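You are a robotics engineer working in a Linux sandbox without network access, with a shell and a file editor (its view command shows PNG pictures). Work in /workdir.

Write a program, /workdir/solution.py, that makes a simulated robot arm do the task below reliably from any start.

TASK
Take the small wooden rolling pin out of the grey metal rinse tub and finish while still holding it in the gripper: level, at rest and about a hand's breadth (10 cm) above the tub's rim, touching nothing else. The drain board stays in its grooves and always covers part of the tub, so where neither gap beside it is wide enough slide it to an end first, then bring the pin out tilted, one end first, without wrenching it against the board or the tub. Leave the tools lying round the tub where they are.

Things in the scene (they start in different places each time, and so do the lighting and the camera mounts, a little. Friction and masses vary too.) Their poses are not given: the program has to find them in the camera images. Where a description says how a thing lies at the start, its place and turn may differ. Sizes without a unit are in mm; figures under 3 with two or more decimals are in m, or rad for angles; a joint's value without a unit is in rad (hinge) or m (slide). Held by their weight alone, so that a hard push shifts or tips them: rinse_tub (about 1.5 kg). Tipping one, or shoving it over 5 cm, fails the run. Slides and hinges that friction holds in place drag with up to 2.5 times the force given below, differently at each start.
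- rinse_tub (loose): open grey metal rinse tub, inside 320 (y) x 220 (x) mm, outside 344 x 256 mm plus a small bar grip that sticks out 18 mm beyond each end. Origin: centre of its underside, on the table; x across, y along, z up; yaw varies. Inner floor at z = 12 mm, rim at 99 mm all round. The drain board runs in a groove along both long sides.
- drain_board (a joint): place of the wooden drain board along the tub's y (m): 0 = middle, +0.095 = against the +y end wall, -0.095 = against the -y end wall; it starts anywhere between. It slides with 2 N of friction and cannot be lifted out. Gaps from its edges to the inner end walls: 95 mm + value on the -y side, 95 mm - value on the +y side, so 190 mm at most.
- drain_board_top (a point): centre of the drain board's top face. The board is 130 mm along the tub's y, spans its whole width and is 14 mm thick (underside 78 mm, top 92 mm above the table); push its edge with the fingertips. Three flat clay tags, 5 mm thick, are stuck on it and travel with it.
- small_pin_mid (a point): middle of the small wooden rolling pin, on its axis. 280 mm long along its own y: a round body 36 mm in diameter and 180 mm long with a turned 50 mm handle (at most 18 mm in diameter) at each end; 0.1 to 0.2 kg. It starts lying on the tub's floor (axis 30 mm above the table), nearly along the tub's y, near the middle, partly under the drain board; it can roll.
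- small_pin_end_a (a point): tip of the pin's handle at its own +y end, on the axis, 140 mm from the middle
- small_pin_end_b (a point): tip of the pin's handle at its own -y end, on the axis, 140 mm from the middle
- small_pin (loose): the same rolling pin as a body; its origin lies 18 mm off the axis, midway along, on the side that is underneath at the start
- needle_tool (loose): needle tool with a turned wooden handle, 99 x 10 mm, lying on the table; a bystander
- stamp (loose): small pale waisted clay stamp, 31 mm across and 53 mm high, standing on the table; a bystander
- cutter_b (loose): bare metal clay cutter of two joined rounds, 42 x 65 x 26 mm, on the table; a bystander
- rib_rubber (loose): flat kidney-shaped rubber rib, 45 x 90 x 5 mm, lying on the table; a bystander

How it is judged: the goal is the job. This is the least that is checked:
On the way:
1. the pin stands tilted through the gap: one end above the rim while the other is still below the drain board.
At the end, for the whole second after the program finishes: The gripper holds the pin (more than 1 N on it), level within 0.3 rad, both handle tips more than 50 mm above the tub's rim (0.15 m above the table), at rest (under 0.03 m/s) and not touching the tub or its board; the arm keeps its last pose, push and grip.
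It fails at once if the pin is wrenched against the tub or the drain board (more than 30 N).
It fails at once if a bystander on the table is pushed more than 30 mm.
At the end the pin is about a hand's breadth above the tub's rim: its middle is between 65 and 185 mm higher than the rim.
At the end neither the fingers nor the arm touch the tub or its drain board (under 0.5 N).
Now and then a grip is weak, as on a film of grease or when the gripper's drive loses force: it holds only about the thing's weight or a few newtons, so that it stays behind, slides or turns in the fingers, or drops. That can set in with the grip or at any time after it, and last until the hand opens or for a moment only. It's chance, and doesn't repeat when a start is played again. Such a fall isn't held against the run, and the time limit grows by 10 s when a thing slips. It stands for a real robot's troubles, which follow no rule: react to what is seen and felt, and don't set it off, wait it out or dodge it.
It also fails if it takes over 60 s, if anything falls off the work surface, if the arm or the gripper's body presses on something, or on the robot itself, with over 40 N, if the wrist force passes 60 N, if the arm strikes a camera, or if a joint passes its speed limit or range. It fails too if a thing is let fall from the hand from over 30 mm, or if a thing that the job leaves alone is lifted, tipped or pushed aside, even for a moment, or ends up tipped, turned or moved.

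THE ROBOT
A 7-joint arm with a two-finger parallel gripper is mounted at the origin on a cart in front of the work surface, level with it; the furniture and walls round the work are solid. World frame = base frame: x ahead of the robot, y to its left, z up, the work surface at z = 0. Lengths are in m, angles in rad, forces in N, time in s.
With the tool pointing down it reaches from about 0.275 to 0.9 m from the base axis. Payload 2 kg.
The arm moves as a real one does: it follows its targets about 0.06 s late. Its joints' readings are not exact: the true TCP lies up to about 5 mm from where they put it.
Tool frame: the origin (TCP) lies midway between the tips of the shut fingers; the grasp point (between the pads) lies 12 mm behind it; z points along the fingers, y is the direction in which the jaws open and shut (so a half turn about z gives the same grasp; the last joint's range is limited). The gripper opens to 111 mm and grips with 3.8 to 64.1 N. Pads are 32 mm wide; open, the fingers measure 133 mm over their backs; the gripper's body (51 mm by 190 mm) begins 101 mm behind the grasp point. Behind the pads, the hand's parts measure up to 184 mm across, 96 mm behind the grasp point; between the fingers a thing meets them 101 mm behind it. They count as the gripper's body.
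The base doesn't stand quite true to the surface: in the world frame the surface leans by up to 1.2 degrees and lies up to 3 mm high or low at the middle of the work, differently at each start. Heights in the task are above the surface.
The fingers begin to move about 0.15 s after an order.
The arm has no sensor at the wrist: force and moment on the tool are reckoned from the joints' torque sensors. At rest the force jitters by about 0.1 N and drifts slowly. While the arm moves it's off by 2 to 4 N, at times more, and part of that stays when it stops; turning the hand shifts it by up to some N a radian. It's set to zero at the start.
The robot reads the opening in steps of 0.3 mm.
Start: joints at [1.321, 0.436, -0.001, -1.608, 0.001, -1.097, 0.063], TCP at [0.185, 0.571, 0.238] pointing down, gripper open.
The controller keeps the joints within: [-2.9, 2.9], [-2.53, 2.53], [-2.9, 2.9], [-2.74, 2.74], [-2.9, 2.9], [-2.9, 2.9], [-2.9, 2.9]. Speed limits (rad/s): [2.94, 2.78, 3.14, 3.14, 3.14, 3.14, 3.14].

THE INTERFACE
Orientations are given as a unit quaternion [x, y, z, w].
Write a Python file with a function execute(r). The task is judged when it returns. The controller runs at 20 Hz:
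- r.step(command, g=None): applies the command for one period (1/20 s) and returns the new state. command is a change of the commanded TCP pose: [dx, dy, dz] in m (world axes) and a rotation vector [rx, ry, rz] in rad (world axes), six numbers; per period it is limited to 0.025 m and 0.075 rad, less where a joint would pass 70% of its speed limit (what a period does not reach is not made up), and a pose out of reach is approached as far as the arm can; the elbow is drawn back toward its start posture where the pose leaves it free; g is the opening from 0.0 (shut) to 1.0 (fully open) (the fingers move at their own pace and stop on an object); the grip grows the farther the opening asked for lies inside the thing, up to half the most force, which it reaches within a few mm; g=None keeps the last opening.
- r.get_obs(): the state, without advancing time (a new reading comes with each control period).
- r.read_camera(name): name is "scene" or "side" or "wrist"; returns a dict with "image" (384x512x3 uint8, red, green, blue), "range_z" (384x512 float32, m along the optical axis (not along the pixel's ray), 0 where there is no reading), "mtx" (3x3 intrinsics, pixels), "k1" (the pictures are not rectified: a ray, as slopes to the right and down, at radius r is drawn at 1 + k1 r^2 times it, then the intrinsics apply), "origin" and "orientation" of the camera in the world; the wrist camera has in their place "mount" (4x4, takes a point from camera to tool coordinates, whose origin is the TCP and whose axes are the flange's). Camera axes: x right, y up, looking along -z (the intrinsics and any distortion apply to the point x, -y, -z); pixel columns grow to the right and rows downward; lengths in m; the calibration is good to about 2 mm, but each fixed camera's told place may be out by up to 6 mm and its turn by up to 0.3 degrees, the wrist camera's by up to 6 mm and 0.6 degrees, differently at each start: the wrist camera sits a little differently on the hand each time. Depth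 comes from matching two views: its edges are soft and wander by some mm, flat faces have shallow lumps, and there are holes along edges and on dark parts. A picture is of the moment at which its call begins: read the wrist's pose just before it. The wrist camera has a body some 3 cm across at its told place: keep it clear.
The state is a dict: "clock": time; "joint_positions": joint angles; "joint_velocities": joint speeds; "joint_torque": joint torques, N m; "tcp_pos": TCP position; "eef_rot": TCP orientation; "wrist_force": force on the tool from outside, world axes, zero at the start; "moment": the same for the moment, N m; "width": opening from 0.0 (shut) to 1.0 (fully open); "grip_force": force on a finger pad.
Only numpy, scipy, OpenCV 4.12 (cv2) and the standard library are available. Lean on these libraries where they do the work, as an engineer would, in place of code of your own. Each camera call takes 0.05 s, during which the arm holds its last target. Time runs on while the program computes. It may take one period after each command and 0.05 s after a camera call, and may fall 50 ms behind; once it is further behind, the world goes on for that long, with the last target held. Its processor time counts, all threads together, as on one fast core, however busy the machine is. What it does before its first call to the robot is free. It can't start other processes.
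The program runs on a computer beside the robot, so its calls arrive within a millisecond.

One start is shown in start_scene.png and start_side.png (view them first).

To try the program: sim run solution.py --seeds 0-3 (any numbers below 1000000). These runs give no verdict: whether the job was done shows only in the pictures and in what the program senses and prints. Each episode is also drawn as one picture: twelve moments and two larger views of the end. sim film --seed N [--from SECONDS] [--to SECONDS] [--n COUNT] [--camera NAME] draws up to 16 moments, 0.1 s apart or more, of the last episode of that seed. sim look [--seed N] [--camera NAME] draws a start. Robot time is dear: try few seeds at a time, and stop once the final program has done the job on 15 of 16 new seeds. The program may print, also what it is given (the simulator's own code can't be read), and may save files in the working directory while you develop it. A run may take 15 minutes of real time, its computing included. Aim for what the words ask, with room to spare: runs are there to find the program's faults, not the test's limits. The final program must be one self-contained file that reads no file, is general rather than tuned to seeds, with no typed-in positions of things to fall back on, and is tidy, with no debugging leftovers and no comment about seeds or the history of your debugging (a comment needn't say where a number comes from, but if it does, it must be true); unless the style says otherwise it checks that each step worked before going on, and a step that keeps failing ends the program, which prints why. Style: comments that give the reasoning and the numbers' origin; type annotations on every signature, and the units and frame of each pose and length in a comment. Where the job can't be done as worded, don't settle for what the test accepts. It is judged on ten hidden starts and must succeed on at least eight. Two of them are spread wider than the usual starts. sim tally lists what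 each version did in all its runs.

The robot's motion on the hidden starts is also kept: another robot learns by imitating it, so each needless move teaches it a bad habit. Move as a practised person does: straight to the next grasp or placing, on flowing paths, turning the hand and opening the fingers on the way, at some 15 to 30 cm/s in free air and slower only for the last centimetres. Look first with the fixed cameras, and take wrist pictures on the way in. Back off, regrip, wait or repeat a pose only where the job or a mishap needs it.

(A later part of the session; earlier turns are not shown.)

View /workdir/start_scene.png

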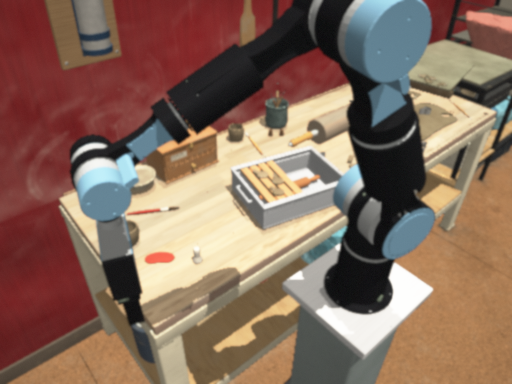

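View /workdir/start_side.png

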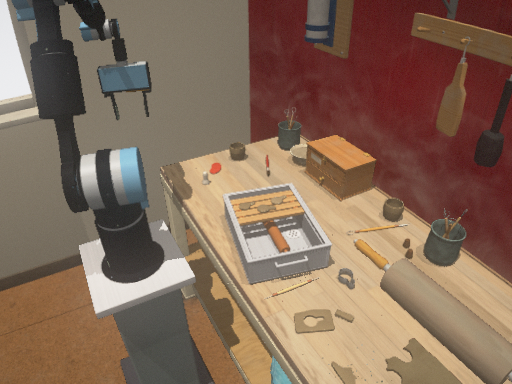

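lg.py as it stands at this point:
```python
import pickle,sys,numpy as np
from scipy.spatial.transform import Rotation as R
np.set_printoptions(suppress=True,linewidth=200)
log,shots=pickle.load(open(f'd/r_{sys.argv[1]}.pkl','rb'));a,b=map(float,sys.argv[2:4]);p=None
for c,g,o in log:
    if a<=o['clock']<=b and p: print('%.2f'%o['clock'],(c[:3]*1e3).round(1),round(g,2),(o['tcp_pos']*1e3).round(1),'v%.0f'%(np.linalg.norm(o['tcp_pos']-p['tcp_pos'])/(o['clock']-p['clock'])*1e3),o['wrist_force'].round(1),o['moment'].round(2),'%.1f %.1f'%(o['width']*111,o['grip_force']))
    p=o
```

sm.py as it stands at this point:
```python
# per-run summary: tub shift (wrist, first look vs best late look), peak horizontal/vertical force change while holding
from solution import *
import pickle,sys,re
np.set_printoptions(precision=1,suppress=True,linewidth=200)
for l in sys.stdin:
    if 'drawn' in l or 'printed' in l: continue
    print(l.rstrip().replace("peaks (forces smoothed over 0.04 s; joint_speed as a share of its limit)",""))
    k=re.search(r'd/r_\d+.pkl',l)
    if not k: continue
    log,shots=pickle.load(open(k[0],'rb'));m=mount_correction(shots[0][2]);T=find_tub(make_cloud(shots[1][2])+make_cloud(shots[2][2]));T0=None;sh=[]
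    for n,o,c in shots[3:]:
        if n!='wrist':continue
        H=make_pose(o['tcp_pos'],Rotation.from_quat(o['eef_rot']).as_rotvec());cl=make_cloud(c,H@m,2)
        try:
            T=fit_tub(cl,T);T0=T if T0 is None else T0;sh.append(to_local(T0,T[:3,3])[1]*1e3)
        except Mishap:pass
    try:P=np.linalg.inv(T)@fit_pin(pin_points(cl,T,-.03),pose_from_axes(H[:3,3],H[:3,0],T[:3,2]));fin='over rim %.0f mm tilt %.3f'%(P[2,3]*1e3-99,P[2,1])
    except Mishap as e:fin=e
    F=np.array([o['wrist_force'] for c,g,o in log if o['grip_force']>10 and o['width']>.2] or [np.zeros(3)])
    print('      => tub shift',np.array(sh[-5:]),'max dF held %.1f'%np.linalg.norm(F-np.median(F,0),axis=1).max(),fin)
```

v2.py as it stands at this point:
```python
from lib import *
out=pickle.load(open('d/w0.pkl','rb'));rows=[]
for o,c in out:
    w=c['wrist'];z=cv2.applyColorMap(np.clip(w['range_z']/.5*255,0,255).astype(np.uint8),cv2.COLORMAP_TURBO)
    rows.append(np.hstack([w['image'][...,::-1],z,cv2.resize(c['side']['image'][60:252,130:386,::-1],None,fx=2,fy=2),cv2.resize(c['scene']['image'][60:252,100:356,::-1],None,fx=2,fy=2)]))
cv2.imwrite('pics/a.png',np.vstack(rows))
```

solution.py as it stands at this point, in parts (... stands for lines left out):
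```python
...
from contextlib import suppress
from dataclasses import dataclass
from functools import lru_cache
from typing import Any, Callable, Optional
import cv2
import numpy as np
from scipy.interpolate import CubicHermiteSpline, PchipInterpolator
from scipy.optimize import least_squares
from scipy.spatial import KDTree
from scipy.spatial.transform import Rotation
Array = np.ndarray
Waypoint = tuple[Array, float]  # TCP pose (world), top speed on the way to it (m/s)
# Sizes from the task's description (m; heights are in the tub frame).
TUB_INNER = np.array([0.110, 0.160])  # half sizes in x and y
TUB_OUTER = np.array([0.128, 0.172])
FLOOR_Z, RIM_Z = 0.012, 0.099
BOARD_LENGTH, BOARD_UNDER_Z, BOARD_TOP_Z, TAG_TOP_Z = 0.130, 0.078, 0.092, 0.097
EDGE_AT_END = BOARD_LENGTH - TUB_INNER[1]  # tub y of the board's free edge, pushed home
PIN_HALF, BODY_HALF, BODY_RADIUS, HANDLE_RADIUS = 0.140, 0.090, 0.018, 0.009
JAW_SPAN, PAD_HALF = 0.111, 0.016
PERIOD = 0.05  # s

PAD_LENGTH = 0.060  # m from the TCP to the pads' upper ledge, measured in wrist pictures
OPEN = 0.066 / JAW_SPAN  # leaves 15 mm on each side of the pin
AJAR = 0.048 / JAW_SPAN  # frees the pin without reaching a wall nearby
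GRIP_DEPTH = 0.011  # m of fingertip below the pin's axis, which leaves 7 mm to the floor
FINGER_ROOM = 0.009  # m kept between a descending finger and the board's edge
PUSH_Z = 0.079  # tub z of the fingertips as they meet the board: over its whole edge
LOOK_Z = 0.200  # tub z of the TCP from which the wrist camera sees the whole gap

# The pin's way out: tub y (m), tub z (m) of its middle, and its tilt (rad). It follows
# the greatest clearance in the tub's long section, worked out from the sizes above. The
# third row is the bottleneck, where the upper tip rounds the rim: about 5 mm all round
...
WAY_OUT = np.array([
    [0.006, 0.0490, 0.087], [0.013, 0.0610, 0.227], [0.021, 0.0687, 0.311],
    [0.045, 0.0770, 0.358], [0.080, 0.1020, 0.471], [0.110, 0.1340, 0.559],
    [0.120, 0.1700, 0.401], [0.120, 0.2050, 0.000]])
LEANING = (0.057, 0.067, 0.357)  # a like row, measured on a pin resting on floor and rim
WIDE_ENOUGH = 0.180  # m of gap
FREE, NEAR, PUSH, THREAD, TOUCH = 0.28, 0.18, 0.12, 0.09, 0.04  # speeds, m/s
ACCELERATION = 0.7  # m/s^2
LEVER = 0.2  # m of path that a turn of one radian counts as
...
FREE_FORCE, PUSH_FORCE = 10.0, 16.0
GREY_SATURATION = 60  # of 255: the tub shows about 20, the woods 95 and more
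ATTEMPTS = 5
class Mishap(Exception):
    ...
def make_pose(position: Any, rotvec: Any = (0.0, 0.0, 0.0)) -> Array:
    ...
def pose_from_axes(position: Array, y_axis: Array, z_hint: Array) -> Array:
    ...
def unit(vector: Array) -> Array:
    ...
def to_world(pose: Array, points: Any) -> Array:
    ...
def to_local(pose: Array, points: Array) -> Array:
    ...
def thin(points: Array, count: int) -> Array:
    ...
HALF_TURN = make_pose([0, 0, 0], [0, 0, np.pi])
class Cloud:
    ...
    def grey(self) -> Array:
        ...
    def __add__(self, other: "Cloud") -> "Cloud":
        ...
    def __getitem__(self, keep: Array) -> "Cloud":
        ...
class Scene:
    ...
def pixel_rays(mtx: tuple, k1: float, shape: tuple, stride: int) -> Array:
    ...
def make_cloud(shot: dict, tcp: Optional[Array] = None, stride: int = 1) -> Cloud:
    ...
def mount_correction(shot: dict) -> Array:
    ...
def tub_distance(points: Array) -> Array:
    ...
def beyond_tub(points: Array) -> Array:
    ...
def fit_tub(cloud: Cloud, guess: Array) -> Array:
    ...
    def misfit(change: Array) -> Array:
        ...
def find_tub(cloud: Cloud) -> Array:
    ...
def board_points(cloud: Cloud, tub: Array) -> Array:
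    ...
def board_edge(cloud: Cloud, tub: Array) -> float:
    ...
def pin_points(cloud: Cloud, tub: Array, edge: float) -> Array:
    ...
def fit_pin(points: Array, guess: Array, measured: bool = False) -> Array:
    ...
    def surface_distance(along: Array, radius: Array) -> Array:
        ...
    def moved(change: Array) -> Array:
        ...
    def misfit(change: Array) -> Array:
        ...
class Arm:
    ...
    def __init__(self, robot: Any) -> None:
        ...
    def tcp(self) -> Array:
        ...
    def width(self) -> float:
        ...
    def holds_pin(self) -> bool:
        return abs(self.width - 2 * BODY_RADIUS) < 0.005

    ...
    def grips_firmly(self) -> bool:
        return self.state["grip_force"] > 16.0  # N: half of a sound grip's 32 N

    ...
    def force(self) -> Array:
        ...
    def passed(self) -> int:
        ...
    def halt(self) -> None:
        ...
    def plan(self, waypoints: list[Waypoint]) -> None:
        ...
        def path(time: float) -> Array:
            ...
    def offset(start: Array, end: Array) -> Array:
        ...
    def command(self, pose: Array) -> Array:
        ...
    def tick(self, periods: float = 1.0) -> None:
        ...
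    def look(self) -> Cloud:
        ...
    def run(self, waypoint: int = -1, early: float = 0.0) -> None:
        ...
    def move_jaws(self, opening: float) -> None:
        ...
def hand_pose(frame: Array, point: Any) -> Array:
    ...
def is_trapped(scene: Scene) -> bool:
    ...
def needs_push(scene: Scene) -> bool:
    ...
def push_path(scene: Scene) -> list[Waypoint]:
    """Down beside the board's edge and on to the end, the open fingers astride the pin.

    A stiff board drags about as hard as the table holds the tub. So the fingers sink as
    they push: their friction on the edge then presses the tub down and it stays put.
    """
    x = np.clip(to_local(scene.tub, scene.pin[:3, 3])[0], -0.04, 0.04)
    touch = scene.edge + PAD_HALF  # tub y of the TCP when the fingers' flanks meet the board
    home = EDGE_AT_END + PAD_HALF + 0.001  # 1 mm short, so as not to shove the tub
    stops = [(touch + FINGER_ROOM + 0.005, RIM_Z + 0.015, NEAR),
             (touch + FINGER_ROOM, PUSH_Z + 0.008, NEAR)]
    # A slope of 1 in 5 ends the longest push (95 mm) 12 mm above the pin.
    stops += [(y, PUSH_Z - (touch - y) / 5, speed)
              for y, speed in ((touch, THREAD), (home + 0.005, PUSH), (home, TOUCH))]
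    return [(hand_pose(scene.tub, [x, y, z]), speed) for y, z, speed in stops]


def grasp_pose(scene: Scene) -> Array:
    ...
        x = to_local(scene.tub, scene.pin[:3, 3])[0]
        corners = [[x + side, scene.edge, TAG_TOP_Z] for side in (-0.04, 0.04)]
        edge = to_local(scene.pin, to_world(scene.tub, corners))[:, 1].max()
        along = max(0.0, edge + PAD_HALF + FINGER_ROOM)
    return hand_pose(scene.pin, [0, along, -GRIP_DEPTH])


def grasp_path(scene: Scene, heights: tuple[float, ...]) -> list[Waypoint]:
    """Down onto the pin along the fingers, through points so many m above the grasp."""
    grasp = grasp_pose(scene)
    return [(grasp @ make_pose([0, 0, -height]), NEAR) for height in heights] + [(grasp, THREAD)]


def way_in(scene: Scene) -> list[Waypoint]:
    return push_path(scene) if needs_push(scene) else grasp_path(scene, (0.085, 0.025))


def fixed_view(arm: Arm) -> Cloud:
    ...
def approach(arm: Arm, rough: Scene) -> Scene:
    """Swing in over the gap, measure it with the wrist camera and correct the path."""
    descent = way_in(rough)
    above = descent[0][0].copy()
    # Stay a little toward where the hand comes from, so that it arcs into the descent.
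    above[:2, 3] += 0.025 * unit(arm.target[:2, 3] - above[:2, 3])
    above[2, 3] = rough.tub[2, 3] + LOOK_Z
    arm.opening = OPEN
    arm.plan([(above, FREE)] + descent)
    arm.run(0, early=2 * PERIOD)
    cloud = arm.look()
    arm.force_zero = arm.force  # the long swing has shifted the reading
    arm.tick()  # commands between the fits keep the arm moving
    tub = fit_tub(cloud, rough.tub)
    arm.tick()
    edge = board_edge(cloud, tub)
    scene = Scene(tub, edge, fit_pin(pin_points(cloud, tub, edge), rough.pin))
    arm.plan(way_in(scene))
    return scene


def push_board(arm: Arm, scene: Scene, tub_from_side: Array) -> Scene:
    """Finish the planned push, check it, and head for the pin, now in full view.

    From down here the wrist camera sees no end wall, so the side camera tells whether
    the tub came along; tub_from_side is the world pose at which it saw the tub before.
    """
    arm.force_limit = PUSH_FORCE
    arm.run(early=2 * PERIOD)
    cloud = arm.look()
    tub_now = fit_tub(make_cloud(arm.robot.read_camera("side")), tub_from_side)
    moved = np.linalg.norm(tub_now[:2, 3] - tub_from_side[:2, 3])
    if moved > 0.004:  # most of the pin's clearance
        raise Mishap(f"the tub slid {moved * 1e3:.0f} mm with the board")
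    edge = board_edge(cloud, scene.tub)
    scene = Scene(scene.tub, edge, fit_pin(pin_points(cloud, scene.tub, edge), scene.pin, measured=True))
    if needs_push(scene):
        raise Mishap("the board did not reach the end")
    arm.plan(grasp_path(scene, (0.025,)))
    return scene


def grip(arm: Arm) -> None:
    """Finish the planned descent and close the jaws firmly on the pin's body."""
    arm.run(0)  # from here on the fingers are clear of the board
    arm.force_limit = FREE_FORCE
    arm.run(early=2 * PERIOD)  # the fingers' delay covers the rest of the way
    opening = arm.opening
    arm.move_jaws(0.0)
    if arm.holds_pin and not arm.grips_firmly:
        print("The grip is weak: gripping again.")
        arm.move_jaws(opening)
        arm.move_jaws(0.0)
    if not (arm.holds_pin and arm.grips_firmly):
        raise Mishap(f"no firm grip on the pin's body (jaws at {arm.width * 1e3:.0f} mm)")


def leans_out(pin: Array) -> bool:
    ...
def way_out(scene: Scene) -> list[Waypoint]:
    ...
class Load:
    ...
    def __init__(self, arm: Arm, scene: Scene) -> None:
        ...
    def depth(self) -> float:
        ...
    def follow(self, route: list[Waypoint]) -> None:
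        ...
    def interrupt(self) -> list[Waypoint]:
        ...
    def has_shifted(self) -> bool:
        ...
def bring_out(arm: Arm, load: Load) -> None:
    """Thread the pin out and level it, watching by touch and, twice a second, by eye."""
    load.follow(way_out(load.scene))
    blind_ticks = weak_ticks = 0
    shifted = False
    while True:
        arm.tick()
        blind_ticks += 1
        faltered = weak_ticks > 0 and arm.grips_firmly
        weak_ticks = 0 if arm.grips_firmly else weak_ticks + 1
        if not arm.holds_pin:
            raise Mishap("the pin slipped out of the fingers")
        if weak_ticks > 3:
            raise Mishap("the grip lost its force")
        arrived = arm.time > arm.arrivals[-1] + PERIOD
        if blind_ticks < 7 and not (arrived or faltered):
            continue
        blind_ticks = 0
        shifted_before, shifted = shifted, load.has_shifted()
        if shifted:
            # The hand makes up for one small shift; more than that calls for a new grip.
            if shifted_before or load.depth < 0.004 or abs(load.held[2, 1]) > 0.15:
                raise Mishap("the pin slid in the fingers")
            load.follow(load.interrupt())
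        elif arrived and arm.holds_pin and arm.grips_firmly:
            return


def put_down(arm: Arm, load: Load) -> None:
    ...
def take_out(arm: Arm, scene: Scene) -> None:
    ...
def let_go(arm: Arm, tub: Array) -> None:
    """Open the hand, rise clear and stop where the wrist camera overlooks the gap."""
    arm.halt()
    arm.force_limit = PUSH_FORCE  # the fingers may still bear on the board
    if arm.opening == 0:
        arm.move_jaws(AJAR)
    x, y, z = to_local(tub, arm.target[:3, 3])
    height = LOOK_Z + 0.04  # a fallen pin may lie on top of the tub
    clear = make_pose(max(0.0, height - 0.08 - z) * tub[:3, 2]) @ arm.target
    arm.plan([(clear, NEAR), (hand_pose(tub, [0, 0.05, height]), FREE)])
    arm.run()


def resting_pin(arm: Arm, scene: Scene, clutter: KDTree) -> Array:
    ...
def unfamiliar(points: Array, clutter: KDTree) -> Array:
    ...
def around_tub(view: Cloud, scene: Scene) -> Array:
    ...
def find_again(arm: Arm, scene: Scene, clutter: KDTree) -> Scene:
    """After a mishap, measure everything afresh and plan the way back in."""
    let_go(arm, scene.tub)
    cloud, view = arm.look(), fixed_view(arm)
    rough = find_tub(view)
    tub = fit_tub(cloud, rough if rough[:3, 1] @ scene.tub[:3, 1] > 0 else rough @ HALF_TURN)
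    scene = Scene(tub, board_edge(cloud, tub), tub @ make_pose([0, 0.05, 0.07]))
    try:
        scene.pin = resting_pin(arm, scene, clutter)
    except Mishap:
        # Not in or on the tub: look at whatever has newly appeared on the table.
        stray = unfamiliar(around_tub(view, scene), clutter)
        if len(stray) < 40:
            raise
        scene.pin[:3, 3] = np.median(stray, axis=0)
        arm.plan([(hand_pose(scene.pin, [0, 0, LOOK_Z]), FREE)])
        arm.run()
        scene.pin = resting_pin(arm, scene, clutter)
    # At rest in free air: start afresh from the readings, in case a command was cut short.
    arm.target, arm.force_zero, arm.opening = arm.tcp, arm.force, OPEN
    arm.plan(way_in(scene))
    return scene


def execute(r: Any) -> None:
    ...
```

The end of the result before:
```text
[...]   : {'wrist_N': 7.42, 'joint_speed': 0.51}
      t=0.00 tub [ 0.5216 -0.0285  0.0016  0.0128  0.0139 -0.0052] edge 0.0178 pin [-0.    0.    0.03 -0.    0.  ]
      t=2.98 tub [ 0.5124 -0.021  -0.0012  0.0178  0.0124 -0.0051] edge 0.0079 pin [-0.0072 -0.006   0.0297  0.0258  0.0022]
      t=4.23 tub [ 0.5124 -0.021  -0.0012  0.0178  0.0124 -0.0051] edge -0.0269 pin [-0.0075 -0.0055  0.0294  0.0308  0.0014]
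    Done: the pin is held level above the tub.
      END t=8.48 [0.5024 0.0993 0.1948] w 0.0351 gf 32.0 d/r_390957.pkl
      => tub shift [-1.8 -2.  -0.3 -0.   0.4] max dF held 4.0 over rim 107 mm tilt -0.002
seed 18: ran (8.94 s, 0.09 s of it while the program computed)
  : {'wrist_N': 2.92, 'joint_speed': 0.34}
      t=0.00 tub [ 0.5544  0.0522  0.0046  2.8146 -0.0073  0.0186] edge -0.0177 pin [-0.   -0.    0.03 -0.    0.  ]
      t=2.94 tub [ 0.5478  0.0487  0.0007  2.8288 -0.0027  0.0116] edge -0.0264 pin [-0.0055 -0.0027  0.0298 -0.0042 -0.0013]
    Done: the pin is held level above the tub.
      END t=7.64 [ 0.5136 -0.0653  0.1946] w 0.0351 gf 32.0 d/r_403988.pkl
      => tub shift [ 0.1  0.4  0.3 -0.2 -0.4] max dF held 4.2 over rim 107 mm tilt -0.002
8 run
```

```bash
cd /workdir; python3 lg.py 394543 4.3 5.4; python3 lg.py 414941 4.85 5.5; for s in $(seq 100 147); do sim look --seed $s --camera scene; done | tail -2; ls pics | grep -i look | head -3
```

```text
4.34 [ 0.2 -1.5  3.1] 0.0 [480.4 107.1  29.4] v88 [-3.6 -0.5 -3.2] [-0.01  0.54  0.01] 35.1 32.0
4.39 [ 0.2 -1.5  2.9] 0.35 [481.2 105.8  33.2] v82 [-2.7 -0.  -2.5] [ 0.09  0.42 -0.02] 35.1 32.0
4.44 [ 0.2 -1.4  2.7] 0.35 [481.8 105.   36.6] v70 [-1.9 -0.6 -2.3] [-0.01  0.31  0.03] 35.1 32.0
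4.49 [ 0.3 -2.   3.4] 0.35 [482.2 104.   39.9] v69 [-2.1  0.1 -2.2] [0.12 0.35 0.  ] 35.1 32.0
4.59 [ 0.3 -1.7  2.8] 0.35 [483.2 103.3  44.8] v51 [-2.9  0.5 -1.7] [ 0.2   0.47 -0.04] 38.3 0.0
4.64 [ 0.2 -1.1  1.6] 0.0 [483.3 101.8  46.5] v46 [-3.  -0.7 -1.8] [ 0.07  0.46 -0.02] 38.6 0.0
4.69 [ 0.2 -1.1  1.5] 0.0 [483.5 100.   48.4] v52 [-2.3  0.3 -0.7] [ 0.26  0.37 -0.07] 38.9 0.0
4.74 [ 0.2 -1.1  1.5] 0.0 [483.6  98.9  49.8] v36 [-2.6 -0.3 -2. ] [ 0.19  0.37 -0.04] 38.9 0.0
4.79 [ 0.2 -1.3  1.6] 0.0 [483.5  98.2  51.1] v30 [-3.5  0.5 -2.2] [ 0.35  0.52 -0.1 ] 32.6 0.0
4.84 [0. 0. 0.] 0.0 [483.4  97.8  52.1] v22 [-2.4  0.2 -0.7] [ 0.25  0.37 -0.06] 20.9 0.0
4.94 [0. 0. 0.] 0.0 [483.1  99.4  51.6] v17 [-2.3  3.1 14.2] [ 0.36  0.19 -0.07] 3.2 15.2
4.99 [0.3 1.5 1.3] 0.0 [483.9  99.1  51.8] v17 [-4.1  3.4 11.3] [ 0.66  0.72 -0.14] 1.3 12.3
5.04 [0. 0. 0.] 0.43 [484.3  99.1  52.4] v14 [-2.6  0.8  1.2] [ 0.4   0.43 -0.07] 0.6 1.3
5.09 [0. 0. 0.] 0.43 [484.4  98.7  53. ] v14 [-2.8 -0.1 -1.2] [ 0.25  0.44 -0.07] 0.3 0.0
5.14 [0. 0. 0.] 0.43 [484.3  98.   53.2] v16 [-2.8 -0.7 -1.8] [ 0.16  0.41 -0.05] 0.3 0.0
5.19 [0. 0. 0.] 0.43 [484.1  97.4  53.1] v13 [-3.5 -1.2 -0.5] [ 0.06  0.6  -0.06] 6.6 0.0
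5.24 [0. 0. 0.] 0.43 [483.8  97.1  52.9] v8 [-3.1 -0.4 -1. ] [ 0.2   0.49 -0.07] 18.4 0.0
5.29 [0. 0. 0.] 0.43 [483.6  97.2  52.7] v6 [-3.  -0.4 -0.9] [ 0.17  0.48 -0.06] 32.0 0.0
5.34 [0. 0. 0.] 0.43 [483.5  97.3  52.5] v6 [-3.   0.1 -1.5] [ 0.3   0.47 -0.09] 42.1 0.0
5.39 [0. 0. 0.] 0.43 [483.3  97.4  52.4] v5 [-2.7  0.1 -1.2] [ 0.29  0.42 -0.08] 45.9 0.0
4.86 [0. 0. 0.] 0.0 [458.   78.3  10.7] v7 [ 0.5  0.1 -0.2] [ 0.07  0.11 -0.06] 35.1 32.0
4.91 [0. 0. 0.] 0.0 [458.1  78.3  10.8] v3 [ 1.1  0.5 -0.6] [ 0.05  0.07 -0.07] 35.1 32.1
4.96 [-0.1  0.7  0.6] 0.0 [458.1  78.4  10.8] v1 [ 1.4  0.2 -1.1] [ 0.01  0.05 -0.08] 35.1 32.0
5.01 [-0.2  1.5  1.4] 0.0 [458.   78.7  11.1] v9 [ 1.   0.  -1.1] [ 0.   -0.01 -0.03] 35.1 32.0
5.06 [-0.4  2.6  2.3] 0.0 [457.1  79.8  12. ] v33 [ 1.3 -1.2 -0.7] [-0.02  0.05 -0.05] 35.4 18.3
5.11 [-0.4  2.7  2.5] 0.0 [456.   82.4  13.8] v68 [ 0.1 -1.1 -1.4] [-0.01  0.06 -0.  ] 35.4 17.2
5.16 [-0.4  2.6  2.5] 0.0 [455.5  86.   16.4] v89 [ 1.1 -0.5 -1.1] [ 0.04  0.08 -0.05] 35.4 17.0
5.21 [-0.4  2.5  2.5] 0.0 [455.6  89.6  19.5] v95 [ 0.4 -1.1 -1.6] [0.04 0.   0.01] 35.4 17.0
5.26 [-0.4  2.4  2.5] 0.0 [455.8  92.8  22.6] v89 [ 1.1  0.3 -0.3] [ 0.04  0.04 -0.04] 35.4 17.0
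5.31 [-0.5  3.4  3.8] 0.0 [455.9  95.6  25.6] v83 [-0.5  0.3 -1.3] [-0.06 -0.02  0.01] 35.1 32.1
5.41 [-0.5  2.8  3.8] 0.0 [457.2  99.   31.3] v68 [ 1.6 -1.  -0.1] [-0.08 -0.09 -0.01] 35.1 32.1
5.46 [-0.3  1.6  3. ] 0.0 [456.4 100.7  33.4] v55 [ 0.2 -1.9 -2.1] [-0.08 -0.    0.02] 35.1 32.1
picture: /workdir/pics/look_47.png
picture: /workdir/pics/look_48.png
look_1.png
look_10.png
look_11.png
```

```bash
cd /workdir; cat solution.py > devg.py; cat >> devg.py <<'E'
def take_out(arm,scene):
    arm.run()
    for w in (35,34,33,32,31,30,29,28,26):
        arm.move_jaws(w/111)
        for _ in range(2): arm.tick()
        print(w,round(arm.width*1e3,1),round(arm.state['grip_force'],1))
E
sim run devg.py --seeds 0; python3 - <<'E'
import cv2,numpy as np
ims=[cv2.imread(f'pics/look_{i}.png') for i in range(1,49)];print(ims[0].shape)
k=ims[0].shape[1]/512;o=[]
for i,m in enumerate(ims):
    m=cv2.resize(m[int(135*k):int(275*k),int(150*k):int(350*k)],(300,210));cv2.putText(m,str(100+i),(2,14),0,.5,(255,0,0),2);o.append(m)
cv2.imwrite('pics/a.png',np.vstack([np.hstack(o[i:i+6]) for i in range(0,48,6)]))
E
```

View /workdir/pics/a.png

```text
seed 0: ran (8.89 s, 0.09 s of it while the program computed)
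  peaks (forces smoothed over 0.04 s; joint_speed as a share of its limit): {'wrist_N': 5.7, 'joint_speed': 0.29}
  printed:
    35 35.4 16.7
    34 35.1 32.0
    33 35.1 32.0
    32 35.1 32.0
    31 35.1 32.0
    30 35.1 32.1
    29 35.1 32.0
    28 35.1 32.0
    26 35.1 32.0
    Done: the pin is held level above the tub.
seed 0 drawn, picture: /workdir/pics/film_42_0.png
1 run
(384, 512, 3)
```

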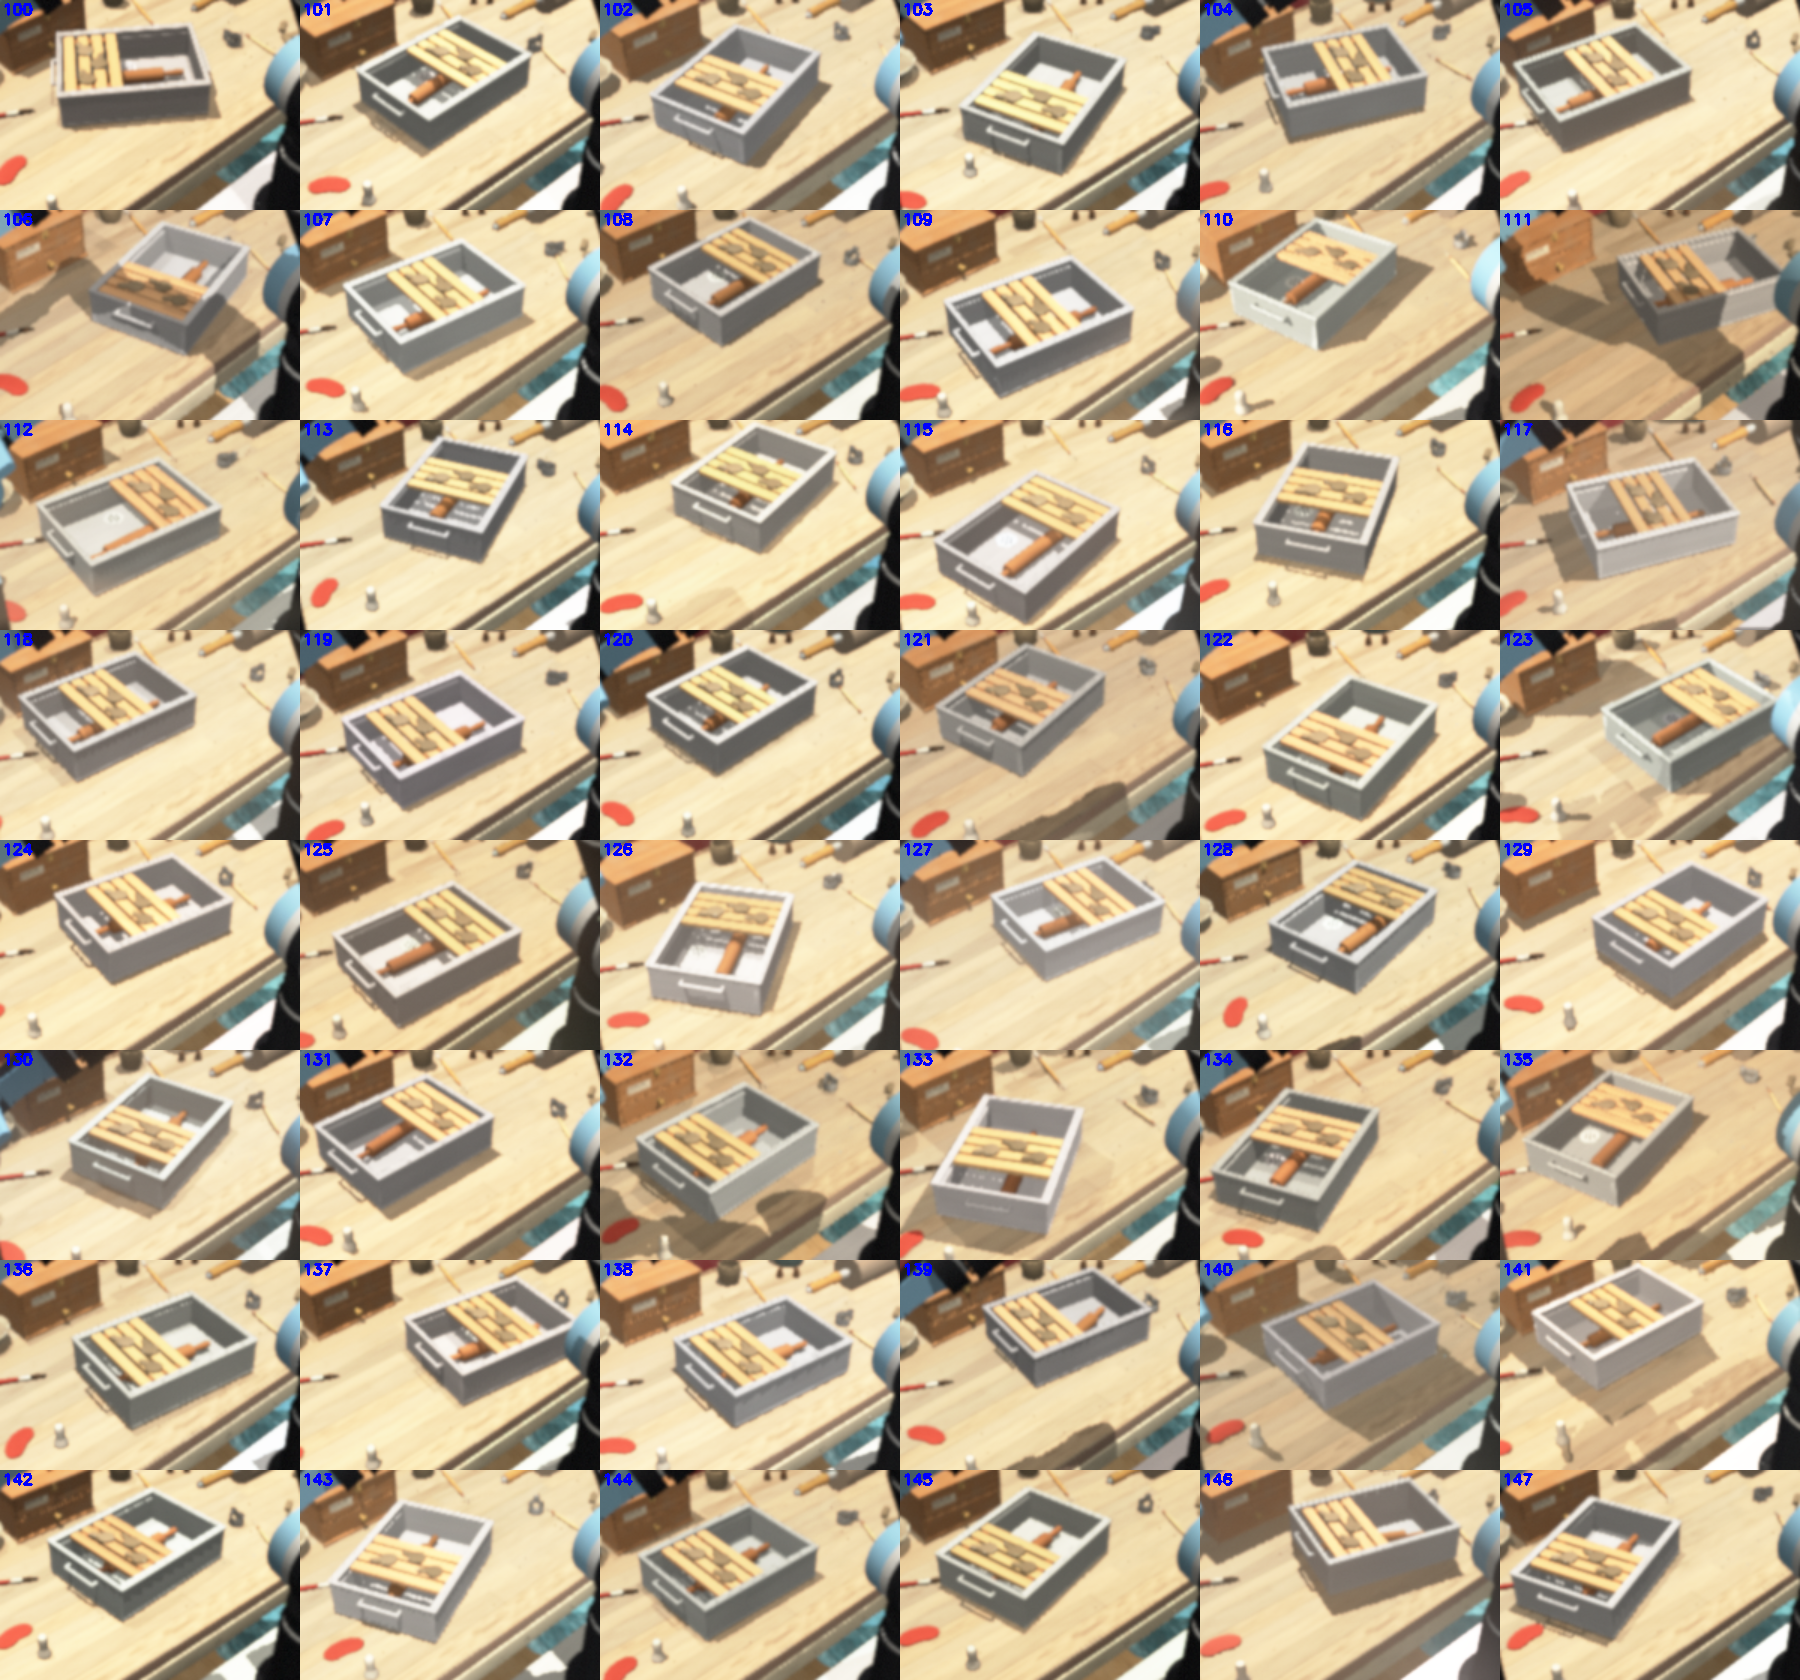

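```bash
cd /workdir; cat > ed.py <<'E'
s=open('solution.py').read()
def rep(a,b,n=1):
    global s
    assert s.count(a)==n,(a,s.count(a))
    s=s.replace(a,b)
rep("JAW_SPAN, PAD_HALF = 0.111, 0.016","JAW_SPAN, PAD_HALF, FINGER_THICKNESS = 0.111, 0.016, 0.011")
rep('''GRIP_DEPTH =''','''# The grip was measured to reach its full 32 N at 34 mm. Jaws told to shut any further
# would wedge a slipping pin against the floor as they slid over its top.
GRIP = 0.033 / JAW_SPAN
GRIP_DEPTH =''')
rep("arm.move_jaws(0.0)","arm.move_jaws(GRIP)",2)
rep("arm.opening == 0:","arm.opening == GRIP:")
rep('''        return abs(self.width - 2 * BODY_RADIUS) < 0.005''','''        """Whether something as thick as the pin's body keeps the jaws from closing."""
        return GRIP * JAW_SPAN + 0.001 < self.width < 2 * BODY_RADIUS + 0.005''')
rep('''> 16.0  # N: half of a''','''> 24.0  # N: three quarters of a''')
rep("if weak_ticks > 3:","if weak_ticks > 6:  # 0.3 s: more than a stutter")
rep("[0], -0.04, 0.04)","[0], -0.055, 0.055)  # 11 mm off the walls")
rep("grasp_path(scene, (0.025,))","grasp_path(scene, (OVER_PIN,))")
rep("(0.085, 0.025))","(OVER_RIM, OVER_PIN))")
rep('''FINGER_ROOM =''','''OVER_PIN, OVER_RIM = 0.032, 0.090  # m above the grasp at which the fingertips clear these
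FINGER_ROOM =''')
rep('''def grasp_path(''','''def grasp_opening(scene: Scene) -> float:
    """The usual opening, or less where a finger must go between the pin and a side wall."""
    pin = np.linalg.inv(scene.tub) @ scene.pin
    if beyond_tub(pin[:3, 3]) > 0 or pin[2, 3] > RIM_Z:
        return OPEN
    wall = TUB_INNER[0] - abs(pin[0, 3]) - 2 * PAD_HALF * abs(pin[0, 1])  # m from the axis
    play = wall - BODY_RADIUS - FINGER_THICKNESS  # shared between the finger's two sides
    if play < 0.003:
        raise Mishap("the pin lies too close to a side wall for a finger to pass")
    return min(OPEN, (2 * BODY_RADIUS + play) / JAW_SPAN)


def grasp_path(''')
rep('''rough.pin))
    arm.plan(''','''rough.pin))
    arm.opening = grasp_opening(scene)
    arm.plan(''')
rep('''    arm.target, arm.force_zero, arm.opening = arm.tcp, arm.force, OPEN
''','''    arm.opening = grasp_opening(scene)
    arm.target, arm.force_zero = arm.tcp, arm.force
''')
rep('''    # At rest in free air: start afresh from the readings, in case a command was cut short.
    arm.opening = grasp_opening(scene)
''','''    arm.opening = grasp_opening(scene)
    # At rest in free air: start afresh from the readings, in case a command was cut short.
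''')
open('solution.py','w').write(s)
E
python3 ed.py
cat > fault.txt <<'E'

_F={394543:('fake',.18),363055:('fake',.17),402871:('fake',.10),408655:('fake',.022),363314:('table',0)}
def _key(p): return int(abs([c for n,_,c in p.shots if n=='scene'][0]['origin'][0])*1e6)
def _fault(p,g):
    kind,z=_F[_key(p)];o=p.o
    if kind=='table':return g
    if not hasattr(p,'t0'):
        if o['grip_force']>20 and o['tcp_pos'][2]>z: p.t0=o['clock'];p.weak=True;print('  FAULT',kind,z,p.t0)
    elif g>.35:p.weak=False
    return g
Arm.grips_firmly=property(lambda s:s.state['grip_force']>24 and not getattr(_p,'weak',False))
_bo=bring_out
def bring_out(arm,load):
    _bo(arm,load)
    if _F[_key(_p)][0]=='table' and not hasattr(_p,'t0'):
        _p.t0=0;T=load.scene.tub
        load.follow([(T@make_pose([-.21,0,.2]),.25),(T@make_pose([-.21,0,.03],[0,0,.15]),.2)]);arm.run();arm.move_jaws(.5)
        load.follow([(T@make_pose([-.21,0,.2]),.25),(T@make_pose([0,.1,.2]),.25)]);arm.run()
        raise Mishap('TEST laid on table')
E
cat solution.py wrap.txt fault.txt > devf.py; sim run devf.py --seeds 0,1,2,3,6 | python3 sm.py;  cat solution.py wrap.txt > dev.py; sim run dev.py --seeds 106,110,111,117,123,128,135,139,140 | python3 sm.py
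```

```text
seed 0: ran (14.21 s, 0.16 s of it while the program computed)
  : {'wrist_N': 3.5, 'joint_speed': 0.43}
      t=0.00 tub [ 0.4743  0.1051 -0.0004 -3.0075 -0.0186 -0.0044] edge -0.0332 pin [-0.   -0.    0.03 -0.    0.  ]
      t=2.65 tub [ 0.4724  0.1096  0.0017 -2.9896 -0.0032 -0.0108] edge -0.0284 pin [-0.008  -0.002   0.0299 -0.01   -0.0029]
      FAULT fake 0.18 6.7
    Attempt 1: the grip lost its force.
      t=9.75 tub [ 0.4711  0.1091  0.0016 -2.9914 -0.0051 -0.0112] edge -0.0283 pin [ 0.    0.05  0.07 -0.    0.  ]
       t=10.36 resting [-0.0083  0.0459  0.1094  0.0025 -0.0132]
    Done: the pin is held level above the tub.
      END t=12.91 [0.4888 0.0646 0.1958] w 0.0351 gf 32.0 d/r_394543.pkl
      => tub shift [ 0.1  0.3  0.3 -0.7  0. ] max dF held 3.9 over rim 108 mm tilt 0.000
seed 1: ran (21.42 s, 0.22 s of it while the program computed)
  : {'wrist_N': 6.36, 'joint_speed': 0.47}
      t=0.00 tub [ 0.5482  0.016  -0.0053 -0.0979 -0.0033  0.0113] edge 0.0300 pin [ 0.    0.    0.03 -0.    0.  ]
      t=2.85 tub [ 0.5391  0.0235 -0.0036 -0.0871 -0.0093  0.0223] edge 0.0261 pin [-0.0053  0.003   0.0296  0.008   0.0039]
      t=4.25 tub [ 0.5391  0.0235 -0.0036 -0.0871 -0.0093  0.0223] edge -0.0268 pin [-0.0065  0.003   0.0291  0.0081  0.0005]
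    Attempt 1: the grip lost its force.
      t=8.75 tub [ 0.5387  0.0224 -0.0036 -0.0895 -0.009   0.0224] edge -0.0284 pin [0.   0.05 0.07 0.   0.  ]
       t=9.37 resting [-0.0069  0.0029  0.0296  0.0109  0.0031]
      FAULT fake 0.17 13.7667
    Attempt 2: the grip lost its force.
      t=16.97 tub [ 0.5388  0.022  -0.0035 -0.0855 -0.0094  0.0219] edge -0.0284 pin [0.   0.05 0.07 0.   0.  ]
       t=17.57 resting [-0.0085  0.0494  0.1088 -0.0023 -0.0138]
    Done: the pin is held level above the tub.
      END t=20.12 [0.5396 0.0728 0.1909] w 0.0351 gf 32.0 d/r_363055.pkl
      => tub shift [-1.5 -1.4 -1.6 -1.  -1. ] max dF held 4.2 over rim 109 mm tilt 0.001
seed 2: ran (15.41 s, 0.11 s of it while the program computed)
  : {'wrist_N': 7.64, 'joint_speed': 0.24}
      t=0.00 tub [ 0.5134  0.0199  0.0002  2.673  -0.002   0.0052] edge 0.0488 pin [ 0.    0.    0.03 -0.    0.  ]
      t=3.11 tub [ 0.5073  0.0162 -0.003   2.6822 -0.0094 -0.0016] edge 0.0439 pin [-0.0106  0.0054  0.0299 -0.0298  0.0004]
      t=4.71 tub [ 0.5073  0.0162 -0.003   2.6822 -0.0094 -0.0016] edge -0.0300 pin [-0.01    0.0056  0.0298 -0.0322  0.0014]
      FAULT fake 0.1 7.6583
    Attempt 1: the grip lost its force.
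      t=11.01 tub [ 0.5073  0.0162 -0.003   2.6818 -0.0106 -0.0015] edge -0.0318 pin [ 0.    0.05  0.07 -0.    0.  ]
       t=11.56 resting [-0.0132  0.0477  0.1092  0.0051 -0.0119]
    Done: the pin is held level above the tub.
      END t=14.11 [ 0.4977 -0.034   0.1911] w 0.0351 gf 32.0 d/r_402871.pkl
      => tub shift [-0.2 -0.2 -0.  -0.6 -0.1] max dF held 3.2 over rim 108 mm tilt 0.002
seed 3: ran (16.1 s, 0.1 s of it while the program computed)
  : {'wrist_N': 3.78, 'joint_speed': 0.59}
      t=0.00 tub [ 0.5049  0.0234 -0.0018 -0.1935  0.0128 -0.0112] edge -0.0121 pin [ 0.   -0.    0.03  0.    0.  ]
      t=2.85 tub [ 0.4956  0.0268 -0.0039 -0.1856  0.0016 -0.0099] edge -0.0139 pin [-0.0058 -0.0035  0.0298  0.0331  0.0023]
      t=3.95 tub [ 0.4956  0.0268 -0.0039 -0.1856  0.0016 -0.0099] edge -0.0265 pin [-0.005  -0.003   0.0297  0.0347  0.0011]
      FAULT fake 0.022 5.35
       t=6.15 held moved [-0.0032 -0.     -0.0083] [ 1.      0.     -0.0031] w 35.1 gf 32.0
    Attempt 1: the grip lost its force.
      t=8.95 tub [ 0.4956  0.0277 -0.0038 -0.1859  0.0023 -0.0107] edge -0.0310 pin [0.   0.05 0.07 0.   0.  ]
       t=9.50 resting [-0.0053 -0.0075  0.0296  0.0283  0.0022]
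    Done: the pin is held level above the tub.
      END t=14.80 [0.5117 0.147  0.1915] w 0.0351 gf 32.0 d/r_408655.pkl
      => tub shift [-0.2 -0.6  1.   1.4  1.7] max dF held 3.9 over rim 107 mm tilt -0.004
seed 6: ran (21.79 s, 0.14 s of it while the program computed)
  : {'wrist_N': 2.61, 'joint_speed': 0.44}
      t=0.00 tub [ 0.4543 -0.035   0.0043  3.0893 -0.0056 -0.0103] edge -0.0260 pin [ 0.    0.    0.03 -0.    0.  ]
      t=3.03 tub [ 0.4436 -0.0387  0.0007  3.111   0.0068 -0.0216] edge -0.0295 pin [-0.0078 -0.0021  0.0298  0.0272 -0.0036]
    Attempt 1: TEST laid on table.
      t=13.78 tub [ 0.4424 -0.0383  0.0003  3.1086  0.0028 -0.0219] edge -0.0299 pin [-0.    0.05  0.07  0.    0.  ]
       t=16.19 resting [-0.2121 -0.0002  0.0198  0.1436 -0.0064]
    Done: the pin is held level above the tub.
      END t=20.49 [ 0.6588 -0.045   0.1896] w 0.0351 gf 32.0 d/r_363314.pkl
      => tub shift [-0.3  4.4  4.2  4.3  2. ] max dF held 3.4 over rim 107 mm tilt -0.007
5 run
seed 106: ran (9.4 s, 0.1 s of it while the program computed)
  : {'wrist_N': 2.86, 'joint_speed': 0.45}
      t=0.00 tub [ 0.476  -0.0976 -0.0014 -2.8617 -0.0194  0.0159] edge -0.0262 pin [ 0.    0.    0.03 -0.    0.  ]
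      t=3.30 tub [ 0.4696 -0.098  -0.0034 -2.8429 -0.0042  0.0053] edge -0.0249 pin [ 0.0133  0.0019  0.0299 -0.0259 -0.0058]
    Done: the pin is held level above the tub.
      END t=8.10 [ 0.4924 -0.2146  0.1906] w 0.0351 gf 32.0 d/r_387725.pkl
      => tub shift [-0.2  0.1 -0.  -0.5 -0.5] max dF held 2.8 over rim 107 mm tilt -0.006
seed 110: ran (9.96 s, 0.11 s of it while the program computed)
  : {'wrist_N': 3.77, 'joint_speed': 0.37}
      t=0.00 tub [ 0.5889  0.0148  0.0034  0.2498 -0.0011 -0.0192] edge 0.0186 pin [ 0.   -0.    0.03 -0.    0.  ]
      t=3.01 tub [ 0.583   0.0245 -0.0005  0.2646  0.0018 -0.0145] edge 0.0127 pin [ 0.0141 -0.0144  0.0295 -0.0561  0.005 ]
      t=4.31 tub [ 0.583   0.0245 -0.0005  0.2646  0.0018 -0.0145] edge -0.0280 pin [ 0.014  -0.0141  0.03   -0.0532  0.0042]
    Done: the pin is held level above the tub.
      END t=8.66 [0.5595 0.1539 0.1943] w 0.0351 gf 32.0 d/r_418459.pkl
      => tub shift [-2.7 -2.7 -0.6 -0.5 -0.5] max dF held 3.5 over rim 107 mm tilt 0.001
seed 111: ran (10.52 s, 0.12 s of it while the program computed)
  : {'wrist_N': 8.65, 'joint_speed': 0.44}
      t=0.00 tub [ 0.4533 -0.1462  0.0062  2.8032  0.0077  0.0033] edge 0.0175 pin [ 0.   -0.    0.03 -0.    0.  ]
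      t=3.52 tub [ 0.4479 -0.1425  0.0011  2.8277  0.0077 -0.0045] edge 0.0122 pin [ 0.0146 -0.0035  0.0299 -0.0388 -0.0024]
      t=4.87 tub [ 0.4479 -0.1425  0.0011  2.8277  0.0077 -0.0045] edge -0.0313 pin [ 0.0143 -0.0031  0.0296 -0.0362 -0.0073]
    Done: the pin is held level above the tub.
      END t=9.22 [ 0.3996 -0.2486  0.1961] w 0.0351 gf 32.0 d/r_390746.pkl
      => tub shift [ 0.5  0.5  0.4 -0.5 -0.7] max dF held 3.7 over rim 106 mm tilt -0.011
seed 117: ran (10.13 s, 0.08 s of it while the program computed)
  : {'wrist_N': 6.91, 'joint_speed': 0.57}
      t=0.00 tub [ 0.5016  0.0101 -0.0027 -0.3205  0.0113  0.0081] edge 0.0557 pin [ 0.    0.    0.03 -0.    0.  ]
      t=2.73 tub [ 0.5042  0.0089 -0.0047 -0.3048  0.0104  0.0042] edge 0.0633 pin [-0.0099  0.0005  0.0293 -0.0441  0.0073]
      t=4.48 tub [ 0.5042  0.0089 -0.0047 -0.3048  0.0104  0.0042] edge -0.0278 pin [-0.0116  0.0003  0.0296 -0.0465 -0.0003]
    Done: the pin is held level above the tub.
      END t=8.83 [0.5298 0.1224 0.1918] w 0.0351 gf 32.0 d/r_412096.pkl
      => tub shift [-1.4 -1.   0.3 -0.4  0. ] max dF held 4.2 over rim 107 mm tilt -0.002
seed 123: ran (10.0 s, 0.1 s of it while the program computed)
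  : {'wrist_N': 6.15, 'joint_speed': 0.57}
      t=0.00 tub [ 0.4263 -0.0825  0.0055 -0.0578  0.0032  0.0023] edge 0.0034 pin [ 0.   -0.    0.03  0.    0.  ]
      t=3.05 tub [ 0.4238 -0.0738 -0.     -0.0382  0.0077  0.0131] edge 0.0010 pin [0.0123 0.0067 0.0297 0.0455 0.0039]
      t=4.30 tub [ 0.4238 -0.0738 -0.     -0.0382  0.0077  0.0131] edge -0.0271 pin [0.0118 0.0066 0.0298 0.043  0.0004]
    Done: the pin is held level above the tub.
      END t=8.70 [0.4431 0.0425 0.1951] w 0.0351 gf 32.0 d/r_401800.pkl
      => tub shift [-1.3 -1.4  0.4  0.5  1.1] max dF held 3.4 over rim 106 mm tilt -0.001
seed 128: ran (9.87 s, 0.07 s of it while the program computed)
  : {'wrist_N': 4.03, 'joint_speed': 0.46}
      t=0.00 tub [ 0.5118 -0.0297 -0.0042  0.2251  0.0144  0.0024] edge -0.0142 pin [0.   0.   0.03 0.   0.  ]
      t=3.08 tub [ 0.5066 -0.0287 -0.0036  0.231   0.0051  0.016 ] edge -0.0159 pin [-0.0299  0.0002  0.0297 -0.0695  0.0022]
      t=4.17 tub [ 0.5066 -0.0287 -0.0036  0.231   0.0051  0.016 ] edge -0.0256 pin [-0.0299  0.0003  0.0295 -0.0626  0.0028]
    Done: the pin is held level above the tub.
      END t=8.57 [0.453  0.0809 0.192 ] w 0.0351 gf 32.0 d/r_407598.pkl
      => tub shift [-0.5 -0.6  1.3  1.6  1.9] max dF held 4.4 over rim 106 mm tilt -0.000
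seed 135: ran (9.87 s, 0.12 s of it while the program computed)
  : {'wrist_N': 4.9, 'joint_speed': 0.42}
      t=0.00 tub [ 0.5615  0.0494 -0.002   0.2716 -0.0278  0.0013] edge 0.0095 pin [ 0.    0.    0.03 -0.    0.  ]
      t=2.88 tub [ 0.5535  0.0498 -0.0051  0.2877 -0.022   0.0174] edge 0.0092 pin [-0.0122  0.0048  0.0297  0.0531  0.0014]
      t=4.17 tub [ 0.5535  0.0498 -0.0051  0.2877 -0.022   0.0174] edge -0.0281 pin [-0.0127  0.0049  0.0293  0.0563 -0.0001]
    Done: the pin is held level above the tub.
      END t=8.57 [0.5104 0.1641 0.1869] w 0.0351 gf 32.0 d/r_378274.pkl
      => tub shift [-1.8 -1.9 -0.3  0.1 -0.1] max dF held 3.7 over rim 106 mm tilt 0.001
seed 139: ran (10.54 s, 0.19 s of it while the program computed)
  : {'wrist_N': 2.88, 'joint_speed': 0.36}
      t=0.00 tub [ 0.5714 -0.1031 -0.0056  3.0027 -0.0105 -0.0074] edge -0.0229 pin [ 0.    0.    0.03 -0.    0.  ]
      t=3.54 tub [ 0.567  -0.102  -0.0048  3.0169  0.0004 -0.009 ] edge -0.0219 pin [ 0.0303  0.006   0.0299  0.4082 -0.0026]
    Done: the pin is held level above the tub.
      END t=9.24 [ 0.5229 -0.2299  0.1903] w 0.0351 gf 32.0 d/r_387463.pkl
      => tub shift [ 0.4  0.4  0.6 -0.2 -0.4] max dF held 3.0 over rim 109 mm tilt -0.004
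seed 140: ran (10.5 s, 0.1 s of it while the program computed)
  : {'wrist_N': 4.51, 'joint_speed': 0.42}
      t=0.00 tub [ 0.5127 -0.0209 -0.0023  3.0763 -0.0005 -0.003 ] edge 0.0441 pin [0.   0.   0.03 0.   0.  ]
      t=3.30 tub [ 0.5017 -0.0215 -0.0034  3.0997  0.0065 -0.0088] edge 0.0429 pin [-0.0051  0.0011  0.0297 -0.045   0.0035]
      t=4.85 tub [ 0.5017 -0.0215 -0.0034  3.0997  0.0065 -0.0088] edge -0.0310 pin [-0.006   0.0016  0.03   -0.0458  0.0028]
    Done: the pin is held level above the tub.
      END t=9.20 [ 0.5051 -0.1373  0.192 ] w 0.0351 gf 32.0 d/r_384057.pkl
      => tub shift [ 0.5  0.8  0.4 -0.  -0.2] max dF held 3.1 over rim 107 mm tilt 0.002
9 run
```

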